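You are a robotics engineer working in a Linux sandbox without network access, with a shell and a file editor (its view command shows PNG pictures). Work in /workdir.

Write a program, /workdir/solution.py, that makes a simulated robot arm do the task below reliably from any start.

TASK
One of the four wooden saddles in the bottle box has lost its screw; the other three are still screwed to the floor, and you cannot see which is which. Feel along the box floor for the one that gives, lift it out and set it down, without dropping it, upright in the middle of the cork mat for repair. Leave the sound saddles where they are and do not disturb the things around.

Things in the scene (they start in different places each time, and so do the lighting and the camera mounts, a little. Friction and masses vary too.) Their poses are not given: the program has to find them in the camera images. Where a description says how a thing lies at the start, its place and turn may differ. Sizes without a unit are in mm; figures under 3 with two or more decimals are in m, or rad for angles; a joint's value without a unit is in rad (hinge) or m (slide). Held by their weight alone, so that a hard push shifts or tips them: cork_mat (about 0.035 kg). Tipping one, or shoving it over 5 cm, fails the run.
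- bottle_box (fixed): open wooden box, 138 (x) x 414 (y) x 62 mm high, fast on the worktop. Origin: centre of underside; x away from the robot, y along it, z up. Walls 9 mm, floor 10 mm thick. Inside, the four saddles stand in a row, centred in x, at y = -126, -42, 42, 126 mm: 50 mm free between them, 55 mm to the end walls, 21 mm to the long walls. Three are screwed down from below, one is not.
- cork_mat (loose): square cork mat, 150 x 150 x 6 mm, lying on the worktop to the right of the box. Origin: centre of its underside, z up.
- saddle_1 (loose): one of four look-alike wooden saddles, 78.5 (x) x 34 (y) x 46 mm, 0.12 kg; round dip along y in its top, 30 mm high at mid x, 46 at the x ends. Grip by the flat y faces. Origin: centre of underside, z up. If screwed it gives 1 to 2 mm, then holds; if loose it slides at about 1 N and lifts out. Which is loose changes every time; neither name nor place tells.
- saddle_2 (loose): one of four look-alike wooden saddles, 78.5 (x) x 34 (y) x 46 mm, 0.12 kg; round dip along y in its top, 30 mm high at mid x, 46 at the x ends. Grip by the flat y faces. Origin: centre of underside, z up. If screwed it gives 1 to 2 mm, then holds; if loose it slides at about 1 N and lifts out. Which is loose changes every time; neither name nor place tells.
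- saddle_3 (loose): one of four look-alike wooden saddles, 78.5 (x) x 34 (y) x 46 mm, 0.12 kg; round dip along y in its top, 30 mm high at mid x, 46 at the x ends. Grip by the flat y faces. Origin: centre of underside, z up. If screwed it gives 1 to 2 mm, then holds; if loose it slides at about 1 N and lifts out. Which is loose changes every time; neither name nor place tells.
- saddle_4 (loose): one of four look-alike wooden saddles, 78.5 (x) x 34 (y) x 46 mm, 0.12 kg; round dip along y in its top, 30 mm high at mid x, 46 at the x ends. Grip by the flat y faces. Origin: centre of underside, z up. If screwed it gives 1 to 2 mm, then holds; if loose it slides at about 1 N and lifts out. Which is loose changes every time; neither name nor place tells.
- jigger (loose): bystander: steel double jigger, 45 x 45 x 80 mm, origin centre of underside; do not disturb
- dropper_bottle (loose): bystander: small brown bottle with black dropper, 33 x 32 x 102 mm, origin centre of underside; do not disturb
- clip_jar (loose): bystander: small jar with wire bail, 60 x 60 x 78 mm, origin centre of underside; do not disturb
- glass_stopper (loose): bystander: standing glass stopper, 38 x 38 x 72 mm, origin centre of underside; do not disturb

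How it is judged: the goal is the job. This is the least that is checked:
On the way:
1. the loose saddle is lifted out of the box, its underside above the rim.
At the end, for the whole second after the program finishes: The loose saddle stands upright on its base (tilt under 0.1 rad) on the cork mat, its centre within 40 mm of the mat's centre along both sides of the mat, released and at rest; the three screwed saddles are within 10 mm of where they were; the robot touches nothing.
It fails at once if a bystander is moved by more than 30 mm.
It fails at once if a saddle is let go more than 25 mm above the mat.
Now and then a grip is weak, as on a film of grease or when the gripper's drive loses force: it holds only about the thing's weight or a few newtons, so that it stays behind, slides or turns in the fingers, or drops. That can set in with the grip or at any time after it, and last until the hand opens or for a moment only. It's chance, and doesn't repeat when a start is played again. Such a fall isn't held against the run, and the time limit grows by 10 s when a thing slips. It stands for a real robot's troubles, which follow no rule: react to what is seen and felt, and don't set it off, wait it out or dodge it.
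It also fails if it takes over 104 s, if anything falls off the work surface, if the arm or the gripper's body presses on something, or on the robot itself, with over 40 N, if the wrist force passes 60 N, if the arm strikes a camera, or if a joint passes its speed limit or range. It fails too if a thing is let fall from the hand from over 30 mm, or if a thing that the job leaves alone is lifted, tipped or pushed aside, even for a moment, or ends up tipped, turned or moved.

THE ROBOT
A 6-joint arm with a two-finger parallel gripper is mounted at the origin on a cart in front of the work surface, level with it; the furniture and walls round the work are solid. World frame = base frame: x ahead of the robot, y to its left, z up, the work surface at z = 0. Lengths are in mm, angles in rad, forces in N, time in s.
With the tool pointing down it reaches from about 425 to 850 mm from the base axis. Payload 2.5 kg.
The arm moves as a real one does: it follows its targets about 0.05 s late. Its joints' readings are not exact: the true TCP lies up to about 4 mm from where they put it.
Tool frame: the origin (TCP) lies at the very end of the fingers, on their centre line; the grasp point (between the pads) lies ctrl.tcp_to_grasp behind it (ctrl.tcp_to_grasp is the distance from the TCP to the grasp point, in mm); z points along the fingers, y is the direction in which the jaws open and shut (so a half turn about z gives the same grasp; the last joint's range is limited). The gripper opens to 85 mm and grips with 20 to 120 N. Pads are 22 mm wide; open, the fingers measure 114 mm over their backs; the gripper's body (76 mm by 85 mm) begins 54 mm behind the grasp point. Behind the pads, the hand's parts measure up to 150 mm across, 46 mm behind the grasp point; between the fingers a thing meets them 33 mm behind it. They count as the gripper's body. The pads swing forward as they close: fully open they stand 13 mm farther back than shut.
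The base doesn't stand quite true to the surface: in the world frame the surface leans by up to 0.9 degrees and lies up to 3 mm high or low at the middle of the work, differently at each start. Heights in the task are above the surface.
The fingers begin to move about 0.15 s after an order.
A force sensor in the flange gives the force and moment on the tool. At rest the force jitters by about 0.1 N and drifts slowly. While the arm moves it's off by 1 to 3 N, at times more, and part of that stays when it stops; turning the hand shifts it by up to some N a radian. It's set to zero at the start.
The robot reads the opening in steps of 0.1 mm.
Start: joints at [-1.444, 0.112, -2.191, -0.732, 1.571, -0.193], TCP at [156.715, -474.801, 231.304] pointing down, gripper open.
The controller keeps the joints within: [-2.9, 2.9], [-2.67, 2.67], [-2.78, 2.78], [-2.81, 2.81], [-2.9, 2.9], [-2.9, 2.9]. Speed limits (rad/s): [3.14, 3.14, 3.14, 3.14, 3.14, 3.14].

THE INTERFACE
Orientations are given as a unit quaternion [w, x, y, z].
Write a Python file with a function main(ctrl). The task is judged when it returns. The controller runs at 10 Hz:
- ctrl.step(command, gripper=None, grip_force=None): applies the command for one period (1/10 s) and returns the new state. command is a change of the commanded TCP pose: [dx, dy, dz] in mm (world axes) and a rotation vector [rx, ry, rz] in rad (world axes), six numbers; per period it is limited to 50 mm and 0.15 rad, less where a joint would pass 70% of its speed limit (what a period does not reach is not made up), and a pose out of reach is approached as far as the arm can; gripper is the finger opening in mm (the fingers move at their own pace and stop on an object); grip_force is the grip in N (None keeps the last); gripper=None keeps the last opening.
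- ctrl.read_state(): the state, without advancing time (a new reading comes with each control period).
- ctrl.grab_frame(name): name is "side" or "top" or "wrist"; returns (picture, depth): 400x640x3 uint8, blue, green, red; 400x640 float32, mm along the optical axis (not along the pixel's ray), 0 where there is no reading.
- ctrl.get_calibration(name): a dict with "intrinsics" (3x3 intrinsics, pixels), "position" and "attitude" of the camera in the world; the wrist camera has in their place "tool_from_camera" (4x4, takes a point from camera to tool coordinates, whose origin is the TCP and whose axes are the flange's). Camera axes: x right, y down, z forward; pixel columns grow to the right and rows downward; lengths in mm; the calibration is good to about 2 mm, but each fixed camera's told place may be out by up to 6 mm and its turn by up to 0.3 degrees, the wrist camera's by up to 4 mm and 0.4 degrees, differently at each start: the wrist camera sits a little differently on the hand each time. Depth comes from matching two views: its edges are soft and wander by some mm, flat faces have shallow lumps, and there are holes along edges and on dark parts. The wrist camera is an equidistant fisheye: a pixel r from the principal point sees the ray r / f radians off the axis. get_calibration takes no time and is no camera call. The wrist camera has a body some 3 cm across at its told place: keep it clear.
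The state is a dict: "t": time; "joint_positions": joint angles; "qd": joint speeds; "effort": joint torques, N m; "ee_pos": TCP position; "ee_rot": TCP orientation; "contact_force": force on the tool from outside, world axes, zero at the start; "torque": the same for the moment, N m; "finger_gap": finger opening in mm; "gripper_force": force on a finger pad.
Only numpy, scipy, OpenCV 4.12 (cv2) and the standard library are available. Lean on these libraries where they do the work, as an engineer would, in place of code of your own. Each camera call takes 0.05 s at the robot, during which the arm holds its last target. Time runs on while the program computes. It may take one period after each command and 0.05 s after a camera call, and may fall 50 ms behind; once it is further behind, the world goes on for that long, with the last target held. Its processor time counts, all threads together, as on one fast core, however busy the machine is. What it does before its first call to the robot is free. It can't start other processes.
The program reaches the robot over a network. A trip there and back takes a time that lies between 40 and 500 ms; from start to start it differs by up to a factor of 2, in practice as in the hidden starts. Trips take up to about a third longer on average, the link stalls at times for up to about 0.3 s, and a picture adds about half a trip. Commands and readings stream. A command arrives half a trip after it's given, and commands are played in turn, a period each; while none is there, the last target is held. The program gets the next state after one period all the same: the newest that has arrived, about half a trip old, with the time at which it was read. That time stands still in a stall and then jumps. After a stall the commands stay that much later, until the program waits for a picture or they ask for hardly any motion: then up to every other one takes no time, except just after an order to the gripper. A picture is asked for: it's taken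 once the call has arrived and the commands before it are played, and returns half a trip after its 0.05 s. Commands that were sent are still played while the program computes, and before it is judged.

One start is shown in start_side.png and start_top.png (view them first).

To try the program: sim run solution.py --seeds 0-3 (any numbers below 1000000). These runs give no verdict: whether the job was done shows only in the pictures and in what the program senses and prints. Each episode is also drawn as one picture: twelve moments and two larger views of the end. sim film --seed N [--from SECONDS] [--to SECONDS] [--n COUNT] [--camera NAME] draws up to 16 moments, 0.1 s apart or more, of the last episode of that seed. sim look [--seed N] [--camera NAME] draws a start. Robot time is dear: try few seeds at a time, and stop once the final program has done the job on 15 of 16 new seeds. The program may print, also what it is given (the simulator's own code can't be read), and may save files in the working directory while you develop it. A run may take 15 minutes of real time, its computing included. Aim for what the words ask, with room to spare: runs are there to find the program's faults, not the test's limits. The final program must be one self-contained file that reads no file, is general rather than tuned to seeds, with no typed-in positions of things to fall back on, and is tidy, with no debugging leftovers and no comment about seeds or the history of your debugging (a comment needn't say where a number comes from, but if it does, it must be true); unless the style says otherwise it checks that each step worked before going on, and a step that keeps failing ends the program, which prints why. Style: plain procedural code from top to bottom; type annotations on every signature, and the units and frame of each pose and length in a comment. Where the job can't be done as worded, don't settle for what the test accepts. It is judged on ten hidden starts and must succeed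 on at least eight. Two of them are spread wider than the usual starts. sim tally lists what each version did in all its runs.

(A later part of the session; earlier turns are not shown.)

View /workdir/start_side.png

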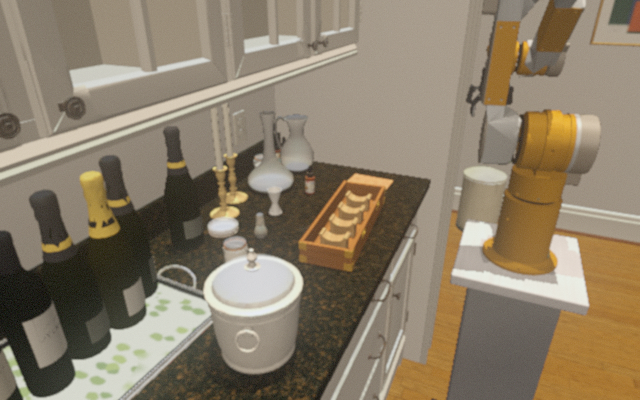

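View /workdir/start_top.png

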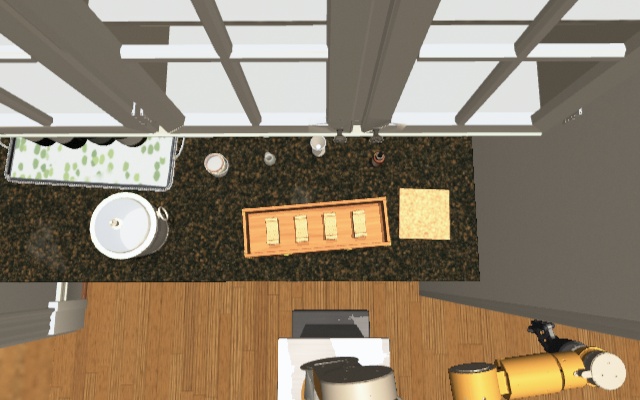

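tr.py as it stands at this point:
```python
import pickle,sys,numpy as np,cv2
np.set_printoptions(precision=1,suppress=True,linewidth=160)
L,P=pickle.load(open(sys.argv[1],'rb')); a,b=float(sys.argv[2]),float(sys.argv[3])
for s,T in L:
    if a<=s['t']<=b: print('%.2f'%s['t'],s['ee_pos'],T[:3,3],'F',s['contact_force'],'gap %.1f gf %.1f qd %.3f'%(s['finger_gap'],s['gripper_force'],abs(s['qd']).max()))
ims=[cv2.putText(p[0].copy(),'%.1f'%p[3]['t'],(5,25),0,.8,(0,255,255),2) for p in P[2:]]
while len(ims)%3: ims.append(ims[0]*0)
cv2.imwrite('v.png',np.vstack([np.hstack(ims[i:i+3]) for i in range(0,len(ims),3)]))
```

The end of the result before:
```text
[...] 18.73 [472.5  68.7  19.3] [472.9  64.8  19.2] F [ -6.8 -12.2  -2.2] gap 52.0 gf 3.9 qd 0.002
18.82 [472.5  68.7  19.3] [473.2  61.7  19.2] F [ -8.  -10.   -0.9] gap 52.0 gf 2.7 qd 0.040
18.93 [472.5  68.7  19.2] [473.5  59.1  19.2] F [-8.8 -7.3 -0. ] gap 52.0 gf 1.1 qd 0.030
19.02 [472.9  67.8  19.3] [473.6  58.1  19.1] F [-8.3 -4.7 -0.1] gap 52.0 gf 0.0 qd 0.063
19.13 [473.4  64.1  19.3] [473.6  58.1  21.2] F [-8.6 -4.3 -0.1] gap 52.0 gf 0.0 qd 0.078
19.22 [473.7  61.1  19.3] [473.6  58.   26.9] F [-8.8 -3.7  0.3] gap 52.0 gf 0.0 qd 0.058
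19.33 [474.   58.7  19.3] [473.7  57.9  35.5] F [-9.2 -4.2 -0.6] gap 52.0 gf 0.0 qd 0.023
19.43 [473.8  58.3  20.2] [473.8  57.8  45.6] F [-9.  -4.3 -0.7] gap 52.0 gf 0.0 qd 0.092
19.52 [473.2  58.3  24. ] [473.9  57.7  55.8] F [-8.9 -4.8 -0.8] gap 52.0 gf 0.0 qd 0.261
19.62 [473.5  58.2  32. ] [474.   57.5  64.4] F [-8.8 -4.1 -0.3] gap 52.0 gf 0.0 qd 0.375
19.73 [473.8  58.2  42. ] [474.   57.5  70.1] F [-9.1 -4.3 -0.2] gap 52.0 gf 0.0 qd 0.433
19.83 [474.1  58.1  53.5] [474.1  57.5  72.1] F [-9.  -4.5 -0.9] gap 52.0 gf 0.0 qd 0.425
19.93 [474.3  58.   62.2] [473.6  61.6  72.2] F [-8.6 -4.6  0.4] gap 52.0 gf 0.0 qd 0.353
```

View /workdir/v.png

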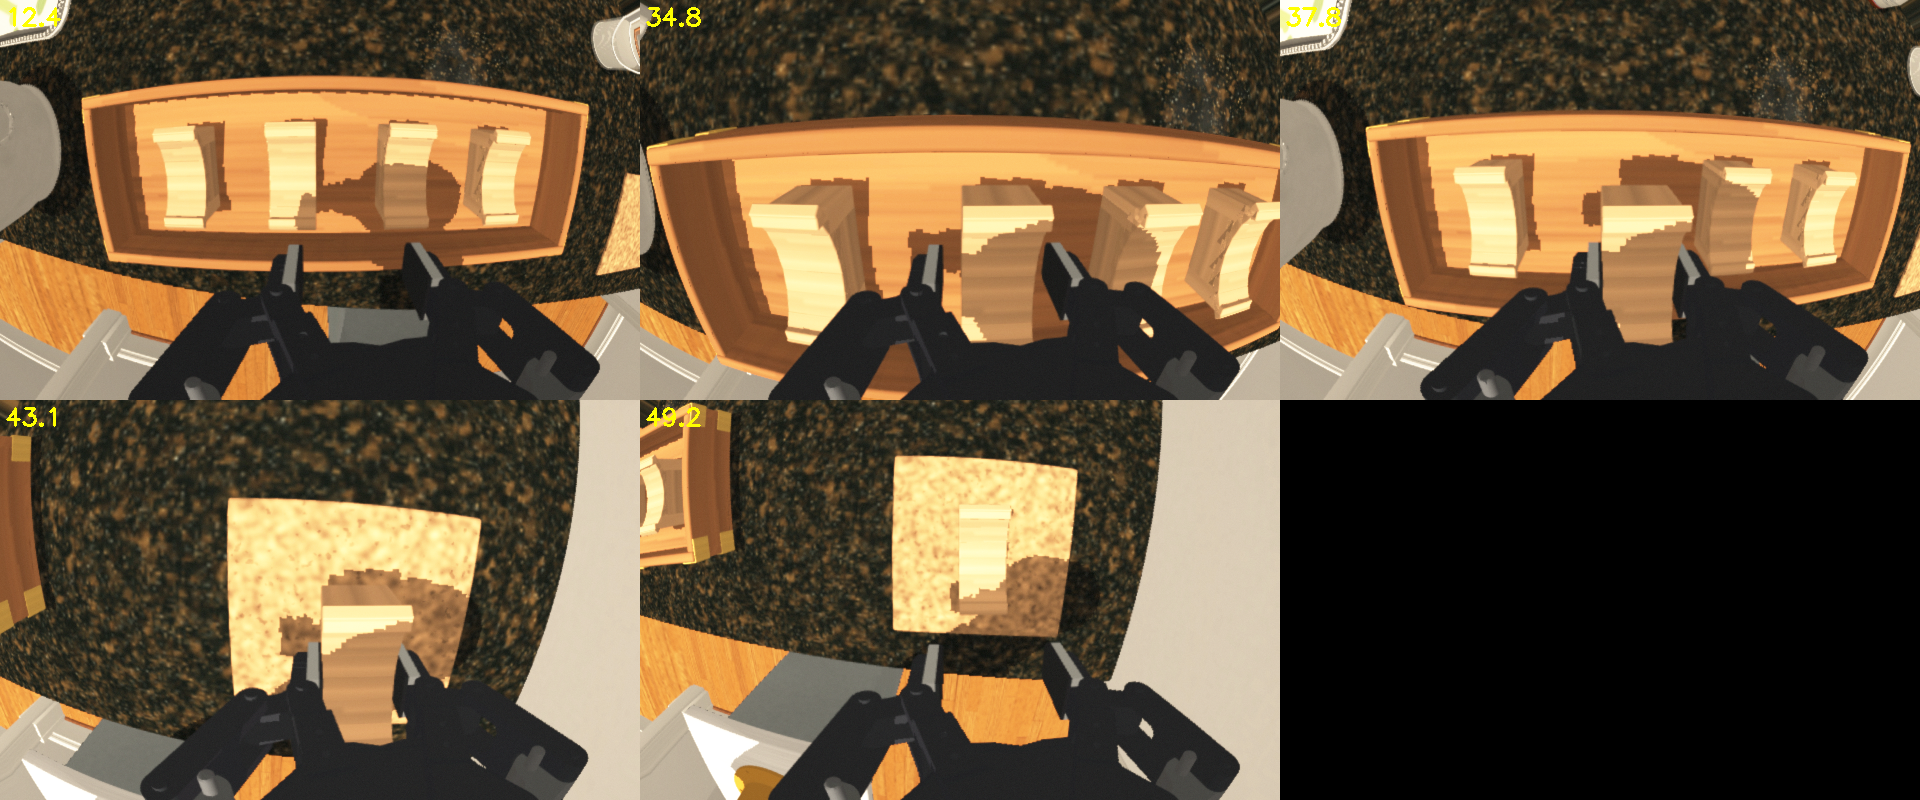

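```bash
cd /workdir; python3 - <<'E'
s=open('dev.py').read()
s=s.replace("GRIP_FORCE = 40.0","GRIP_FORCE = 25.0")
import re
s=re.sub(r'.*print\("   feel.*\n','',s)
s=re.sub(r'.*print\("  search.*\n','',s)
s=re.sub(r'.*print\(name, best_score.*\n','',s)
s=s.replace('''    print("  fit"''','''    if reach > 12 or count < 0.9 * near: print("  fit"''')
s=s.replace('''    put_down(arm, goal, seen if held is None else held, up)''','''    put_down(arm, goal, held, seen, up)''')
s=s.replace("put_down(arm, saddle, held if seen is None else seen, up)","put_down(arm, saddle, seen, held, up)")
a=s.index("def put_down"); b=s.index("def main")
s=s[:a]+'''def put_down(arm: Arm, goal: Array, seen: Optional[Array], before: Array, up: Array) -> None:
    """Lower the held saddle to a goal (pose, world) until it is felt to land.

    `seen` is its pose (tool frame) in the last picture; if that showed none, the hand goes by the
    earlier pose `before` and feels its way down from higher up.
    """
    held, margin = (before, 30.0) if seen is None else (seen, 4.0)
    move(arm, shifted(goal, up * margin) @ np.linalg.inv(held), SLOW / 2, is_empty)
    settle(arm)
    if not is_empty(arm["ctrl"].read_state()):
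        r = feel(arm, -up, margin + 4.0, TOUCH_FORCE)
        print("touch", r) #DBG
        settle(arm)


'''+s[b:]
open('dev.py','w').write(s)
E
sim run dev.py --seeds 4-9
```

```text
seed 4: ran (47.94 s, 0.99 s of it while the program computed)
  peaks (forces smoothed over 0.04 s; joint_speed as a share of its limit): {'wrist_N': 12.01, 'joint_speed': 0.51}
  printed:
    resync [-1.810e-01  1.643e+00 -3.551e+00  2.000e-03  1.000e-02  0.000e+00]
    shift [ 0.         -0.70732246  0.        ]
    box [428. 201.   9.] mat [ 420. -257.    0.] 13.7417
    saddle 1 holds
    saddle 2 met no resistance and moved 7.8 mm
    grip 31.9 33.552 26.635277289205987
      fit 8275 8658 [ 0.4 -0.5  0. ] [ 0. -0.  0.]
      fit 8284 8675 [-0.1 -0.1 -0. ] [-0.  0.  0.]
    touch 3.0736709898011325
    the saddle is 2 mm from the mat's middle, tilted 0.01 rad
    done
    data/run_7707032237.pkl t 46.4417
seed 5: ran (51.93 s, 0.94 s of it while the program computed)
  peaks (forces smoothed over 0.04 s; joint_speed as a share of its limit): {'wrist_N': 10.76, 'joint_speed': 0.51}
  printed:
    resync [-0.461  4.224 -4.214  0.     0.012  0.   ]
    shift [ 0.         -1.73856758  0.        ]
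    box [457. 180.  -3.] mat [ 468. -197.   -8.] 13.0083
    saddle 1 holds
    saddle 2 holds
    saddle 3 met no resistance and moved 9.0 mm
    grip 37.0 33.552 25.82242844047869
      fit 8178 8522 [-0.3  0.3 -0.2] [ 0.    0.   -0.01]
      fit 8186 8539 [-0.  -0.1 -0. ] [ 0. -0.  0.]
    touch 2.77275833058246
    the saddle is 1 mm from the mat's middle, tilted 0.01 rad
    done
    data/run_7709178276.pkl t 50.45
seed 6: ran (59.35 s, 1.2 s of it while the program computed)
  peaks (forces smoothed over 0.04 s; joint_speed as a share of its limit): {'wrist_N': 17.77, 'joint_speed': 0.48}
  printed:
    resync [-6.090e-01  4.736e+00 -6.715e+00  5.000e-03  1.600e-02  0.000e+00]
    shift [ 0.         -1.82415787  0.        ]
    box [495. 194.   5.] mat [ 453. -194.    5.] 13.8333
    saddle 1 holds
    saddle 2 met no resistance and moved 7.1 mm
    grip 33.4 33.84 6.586095449838467
    the saddle slipped on the way up
    the saddle is 356 mm from the mat's middle, tilted 0.01 rad
    grip 43.275 33.552 26.216394380608108
      fit 9061 9465 [ 0.6 -1.8  0.3] [-0.  0. -0.]
      fit 9089 9523 [ 0.   0.1 -0. ] [-0. -0.  0.]
    touch 3.526286817930181
    the saddle is 3 mm from the mat's middle, tilted 0.01 rad
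    done
    data/run_7720728526.pkl t 57.8333
seed 7: ran (58.7 s, 0.93 s of it while the program computed)
  peaks (forces smoothed over 0.04 s; joint_speed as a share of its limit): {'wrist_N': 12.99, 'joint_speed': 0.46}
  printed:
    resync [-1.650e-01  1.629e+00 -3.582e+00  2.000e-03  1.000e-02  0.000e+00]
    shift [0.         0.50722723 0.        ]
    box [487.  94.   1.] mat [ 418. -311.   -4.] 13.025
    saddle 1 holds
    saddle 2 holds
    saddle 3 holds
    saddle 4 met no resistance and moved 9.2 mm
    grip 42.7667 33.552 26.90328115801094
      fit 9218 9610 [-0.3 -0.5 -0.1] [-0.01  0.    0.01]
      fit 9146 9561 [-0.   0.7 -0. ] [ 0.01 -0.   -0.01]
    touch 3.1411170395982015
    the saddle is 1 mm from the mat's middle, tilted 0.01 rad
    done
    data/run_7715687899.pkl t 57.25
seed 8: ran (35.06 s, 0.8 s of it while the program computed)
  peaks (forces smoothed over 0.04 s; joint_speed as a share of its limit): {'wrist_N': 14.1, 'joint_speed': 0.46}
  printed:
    resync [-6.200e-01  4.744e+00 -6.793e+00  5.000e-03  1.600e-02 -0.000e+00]
    shift [0.         0.87877323 0.        ]
    box [492.  87.  -0.] mat [ 495. -240.    0.] 12.65
    saddle 1 met no resistance and moved 9.4 mm
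    grip 21.3583 33.552 26.639524866714055
      fit 9265 9647 [-0.1  0.2 -0.1] [-0.  0.  0.]
      fit 9288 9697 [ 0.1 -0.2 -0. ] [-0. -0. -0.]
    touch 3.6210774493438533
    the saddle is 3 mm from the mat's middle, tilted 0.01 rad
    done
    data/run_7736191894.pkl t 33.6083
seed 9: ran (38.98 s, 0.91 s of it while the program computed)
  peaks (forces smoothed over 0.04 s; joint_speed as a share of its limit): {'wrist_N': 10.17, 'joint_speed': 0.46}
  printed:
    resync [-0.155  1.181 -1.073  0.     0.005  0.   ]
    shift [ 0.         -2.17272354  0.        ]
    box [488.  90.  -1.] mat [ 465. -240.    1.] 13.625
    saddle 1 met no resistance and moved 7.0 mm
    grip 23.9333 33.552 26.675796995293695
      fit 8704 9115 [-0.2 -0.1 -0.1] [ 0.    0.   -0.01]
      fit 8778 9175 [ 0.   0.2 -0. ] [-0.  0. -0.]
    touch 3.3860556062388536
    the saddle is 2 mm from the mat's middle, tilted 0.01 rad
    done
    data/run_7739986020.pkl t 37.4583
seed 4 drawn, picture: /workdir/pics/film_16_4.png
seed 5 drawn, picture: /workdir/pics/film_16_5.png
seed 6 drawn, picture: /workdir/pics/film_16_6.png
seed 7 drawn, picture: /workdir/pics/film_16_7.png
seed 8 drawn, picture: /workdir/pics/film_16_8.png
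seed 9 drawn, picture: /workdir/pics/film_16_9.png
6 run
```

```bash
cd /workdir; python3 tr.py data/run_7720728526.pkl 32.5 39
```

View /workdir/v.png

```text
32.51 [492.1 159.7  21.9] [492.  159.6  21.9] F [-5.9 -0.7 -0.1] gap 52.0 gf 0.0 qd 0.002
32.61 [492.  159.7  21.9] [492.  159.6  21.9] F [-5.7 -0.7  0. ] gap 52.0 gf 0.0 qd 0.002
32.71 [492.  159.7  21.9] [492.  159.6  21.9] F [-6.  -0.8 -0.1] gap 52.0 gf 0.0 qd 0.001
32.81 [492.  159.7  21.9] [492.  159.6  21.9] F [-5.8 -0.6 -0.2] gap 51.4 gf 0.0 qd 0.001
32.89 [492.  159.7  21.9] [492.  159.6  21.9] F [-5.8 -0.5 -0.2] gap 40.0 gf 0.0 qd 0.003
33.01 [492.2 159.7  22. ] [492.  159.6  21.9] F [-5.4 -0.7  0.3] gap 33.6 gf 26.7 qd 0.038
33.11 [492.1 159.6  22. ] [492.  159.6  21.9] F [-5.7 -1.7  0.7] gap 33.6 gf 26.7 qd 0.012
33.20 [492.1 159.7  22. ] [492.  159.6  21.9] F [-5.4 -0.8 -0.3] gap 33.8 gf 10.7 qd 0.005
33.30 [492.1 159.7  22. ] [492.  159.6  21.9] F [-5.7 -1.  -0.4] gap 33.8 gf 6.7 qd 0.002
33.40 [492.1 159.7  22. ] [492.  159.6  21.9] F [-5.6 -0.9 -0.4] gap 33.8 gf 6.6 qd 0.002
33.50 [492.1 159.7  22. ] [492.  159.6  22.9] F [-5.5 -1.  -0.2] gap 33.8 gf 6.6 qd 0.001
33.61 [492.1 159.7  22. ] [492.1 159.6  25.7] F [-5.5 -1.  -0.4] gap 33.8 gf 6.6 qd 0.003
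33.70 [492.1 159.7  22. ] [492.1 159.6  30.3] F [-5.6 -1.  -0.6] gap 33.8 gf 6.6 qd 0.002
33.80 [492.1 159.7  22. ] [492.2 159.6  36.3] F [-5.4 -0.9 -0.6] gap 33.8 gf 6.6 qd 0.001
33.91 [492.1 159.7  22. ] [492.3 159.5  43.3] F [-5.5 -0.7 -0.7] gap 33.8 gf 6.6 qd 0.009
34.01 [492.4 159.7  23.4] [492.5 159.5  51.1] F [-5.  -0.8 -0.3] gap 33.8 gf 6.3 qd 0.067
34.11 [492.2 159.7  26. ] [492.6 159.5  59.1] F [-4.5 -1.1 -0.8] gap 33.8 gf 5.8 qd 0.132
34.21 [492.3 159.7  30.8] [492.7 159.5  66.8] F [-4.9 -0.9 -0.9] gap 33.8 gf 4.9 qd 0.192
34.31 [492.4 159.8  36.9] [492.8 159.4  73.9] F [-4.9 -0.9 -1.3] gap 33.8 gf 6.1 qd 0.237
34.40 [492.4 159.7  43.5] [492.9 159.4  79.9] F [-4.5 -0.5 -0. ] gap 32.5 gf 4.5 qd 0.266
34.51 [492.7 159.8  52.1] [493.  159.4  84.4] F [-5.  -1.2 -0.5] gap 15.1 gf 0.0 qd 0.281
34.61 [492.7 159.8  60. ] [493.  159.4  84.4] F [-5.  -0.5 -0.4] gap 0.6 gf 0.0 qd 0.279
34.71 [492.8 159.8  67.7] [493.  159.4  84.4] F [-5.5 -0.4  0.3] gap 0.0 gf 0.0 qd 0.260
34.80 [492.8 159.8  74. ] [493.  159.4  84.4] F [-5.7 -1.3 -1. ] gap 0.0 gf 0.0 qd 0.235
34.90 [492.7 159.8  79.9] [493.  159.4  84.4] F [-5.  -0.7 -0.2] gap 0.0 gf 0.0 qd 0.191
35.01 [492.5 159.7  84.5] [493.  159.4  84.4] F [-5.9 -1.5  0.8] gap 0.0 gf 0.0 qd 0.092
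35.11 [492.3 159.4  84.4] [493.  159.4  84.4] F [-5.4 -1.  -0.5] gap 0.0 gf 0.0 qd 0.017
35.21 [492.9 159.5  84.9] [493.  159.4  84.4] F [-4.9 -0.6  0.4] gap 0.0 gf 0.0 qd 0.008
36.03 [492.9 159.5  84.3] [493.  159.4  84.4] F [-5.2 -0.3 -0.3] gap 0.0 gf 0.0 qd 0.002
36.12 [492.9 159.5  84.3] [493.  159.4  84.4] F [-5.1 -0.3 -0.2] gap 0.0 gf 0.0 qd 0.001
36.23 [492.9 159.5  84.3] [493.  159.4  84.4] F [-5.2 -0.4 -0. ] gap 0.0 gf 0.0 qd 0.002
36.32 [492.9 159.5  84.3] [493.  159.4  84.4] F [-5.3 -0.4 -0.2] gap 0.0 gf 0.0 qd 0.002
36.43 [492.9 159.5  84.2] [493.  159.4  84.4] F [-5.1 -0.4 -0.2] gap 0.0 gf 0.0 qd 0.002
36.53 [492.9 159.5  84.2] [493.  159.4  84.4] F [-5.2 -0.6 -0.2] gap 0.6 gf 0.0 qd 0.002
36.63 [492.9 159.5  84.2] [493.  159.4  84.4] F [-5.  -0.4 -0.3] gap 14.5 gf 0.0 qd 0.003
36.73 [492.9 159.5  84.2] [493.  159.4  84.4] F [-5.2 -0.5 -0.2] gap 28.2 gf 0.0 qd 0.002
36.83 [492.9 159.5  84.2] [493.  159.4  84.4] F [-5.2 -0.3 -0.1] gap 43.2 gf 0.0 qd 0.002
36.93 [492.9 159.5  84.2] [493.  159.4  84.4] F [-5.3 -0.4 -0.2] gap 52.0 gf 0.0 qd 0.002
37.02 [492.9 159.5  84.2] [493.  159.4  85.2] F [-5.2 -0.7 -0.2] gap 52.0 gf 0.0 qd 0.002
37.12 [492.9 159.5  84.3] [493.  159.4  87.2] F [-5.3 -0.7 -0.3] gap 52.0 gf 0.0 qd 0.002
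37.22 [492.9 159.5  84.3] [493.  159.4  89.1] F [-5.3 -0.6 -0.3] gap 52.0 gf 0.0 qd 0.002
37.33 [492.9 159.5  84.3] [493.  159.4  90. ] F [-5.3 -0.5 -0.3] gap 52.0 gf 0.0 qd 0.003
37.43 [492.9 159.5  84.3] [489.8 159.6  92.9] F [-5.1 -0.7 -0.4] gap 52.0 gf 0.0 qd 0.002
37.53 [492.8 159.5  84.4] [481.1 160.3 100.5] F [-5.3 -0.5 -0.7] gap 52.0 gf 0.0 qd 0.048
37.62 [492.9 159.5  86.3] [470.5 161.2 109.9] F [-5.6 -0.3  0.1] gap 52.0 gf 0.0 qd 0.083
37.72 [493.2 159.6  88.7] [461.9 161.9 117.6] F [-5.4 -1.4 -0.2] gap 52.0 gf 0.0 qd 0.070
37.83 [493.3 159.5  90. ] [458.6 162.2 120.5] F [-4.7 -1.  -0.8] gap 52.0 gf 0.0 qd 0.049
37.93 [490.9 159.3  93.1] [458.6 162.2 120.5] F [-3.6 -0.3 -0.2] gap 52.0 gf 0.0 qd 0.197
38.02 [483.5 159.5  98.5] [458.6 162.2 120.5] F [-5.1 -0.5  0.2] gap 52.0 gf 0.0 qd 0.396
38.13 [471.8 160.7 110. ] [458.6 162.2 120.5] F [-5.9  0.5 -0.1] gap 52.0 gf 0.0 qd 0.468
38.23 [463.3 161.5 118.4] [458.6 162.2 120.5] F [-6.1 -1.2  0.5] gap 52.0 gf 0.0 qd 0.336
38.33 [459.8 161.9 121.9] [458.6 162.2 120.5] F [-5.3 -1.9  0.5] gap 52.0 gf 0.0 qd 0.079
38.43 [459.1 161.8 121.4] [458.6 162.2 120.5] F [-5.4 -1.9  0.7] gap 52.0 gf 0.0 qd 0.005
```

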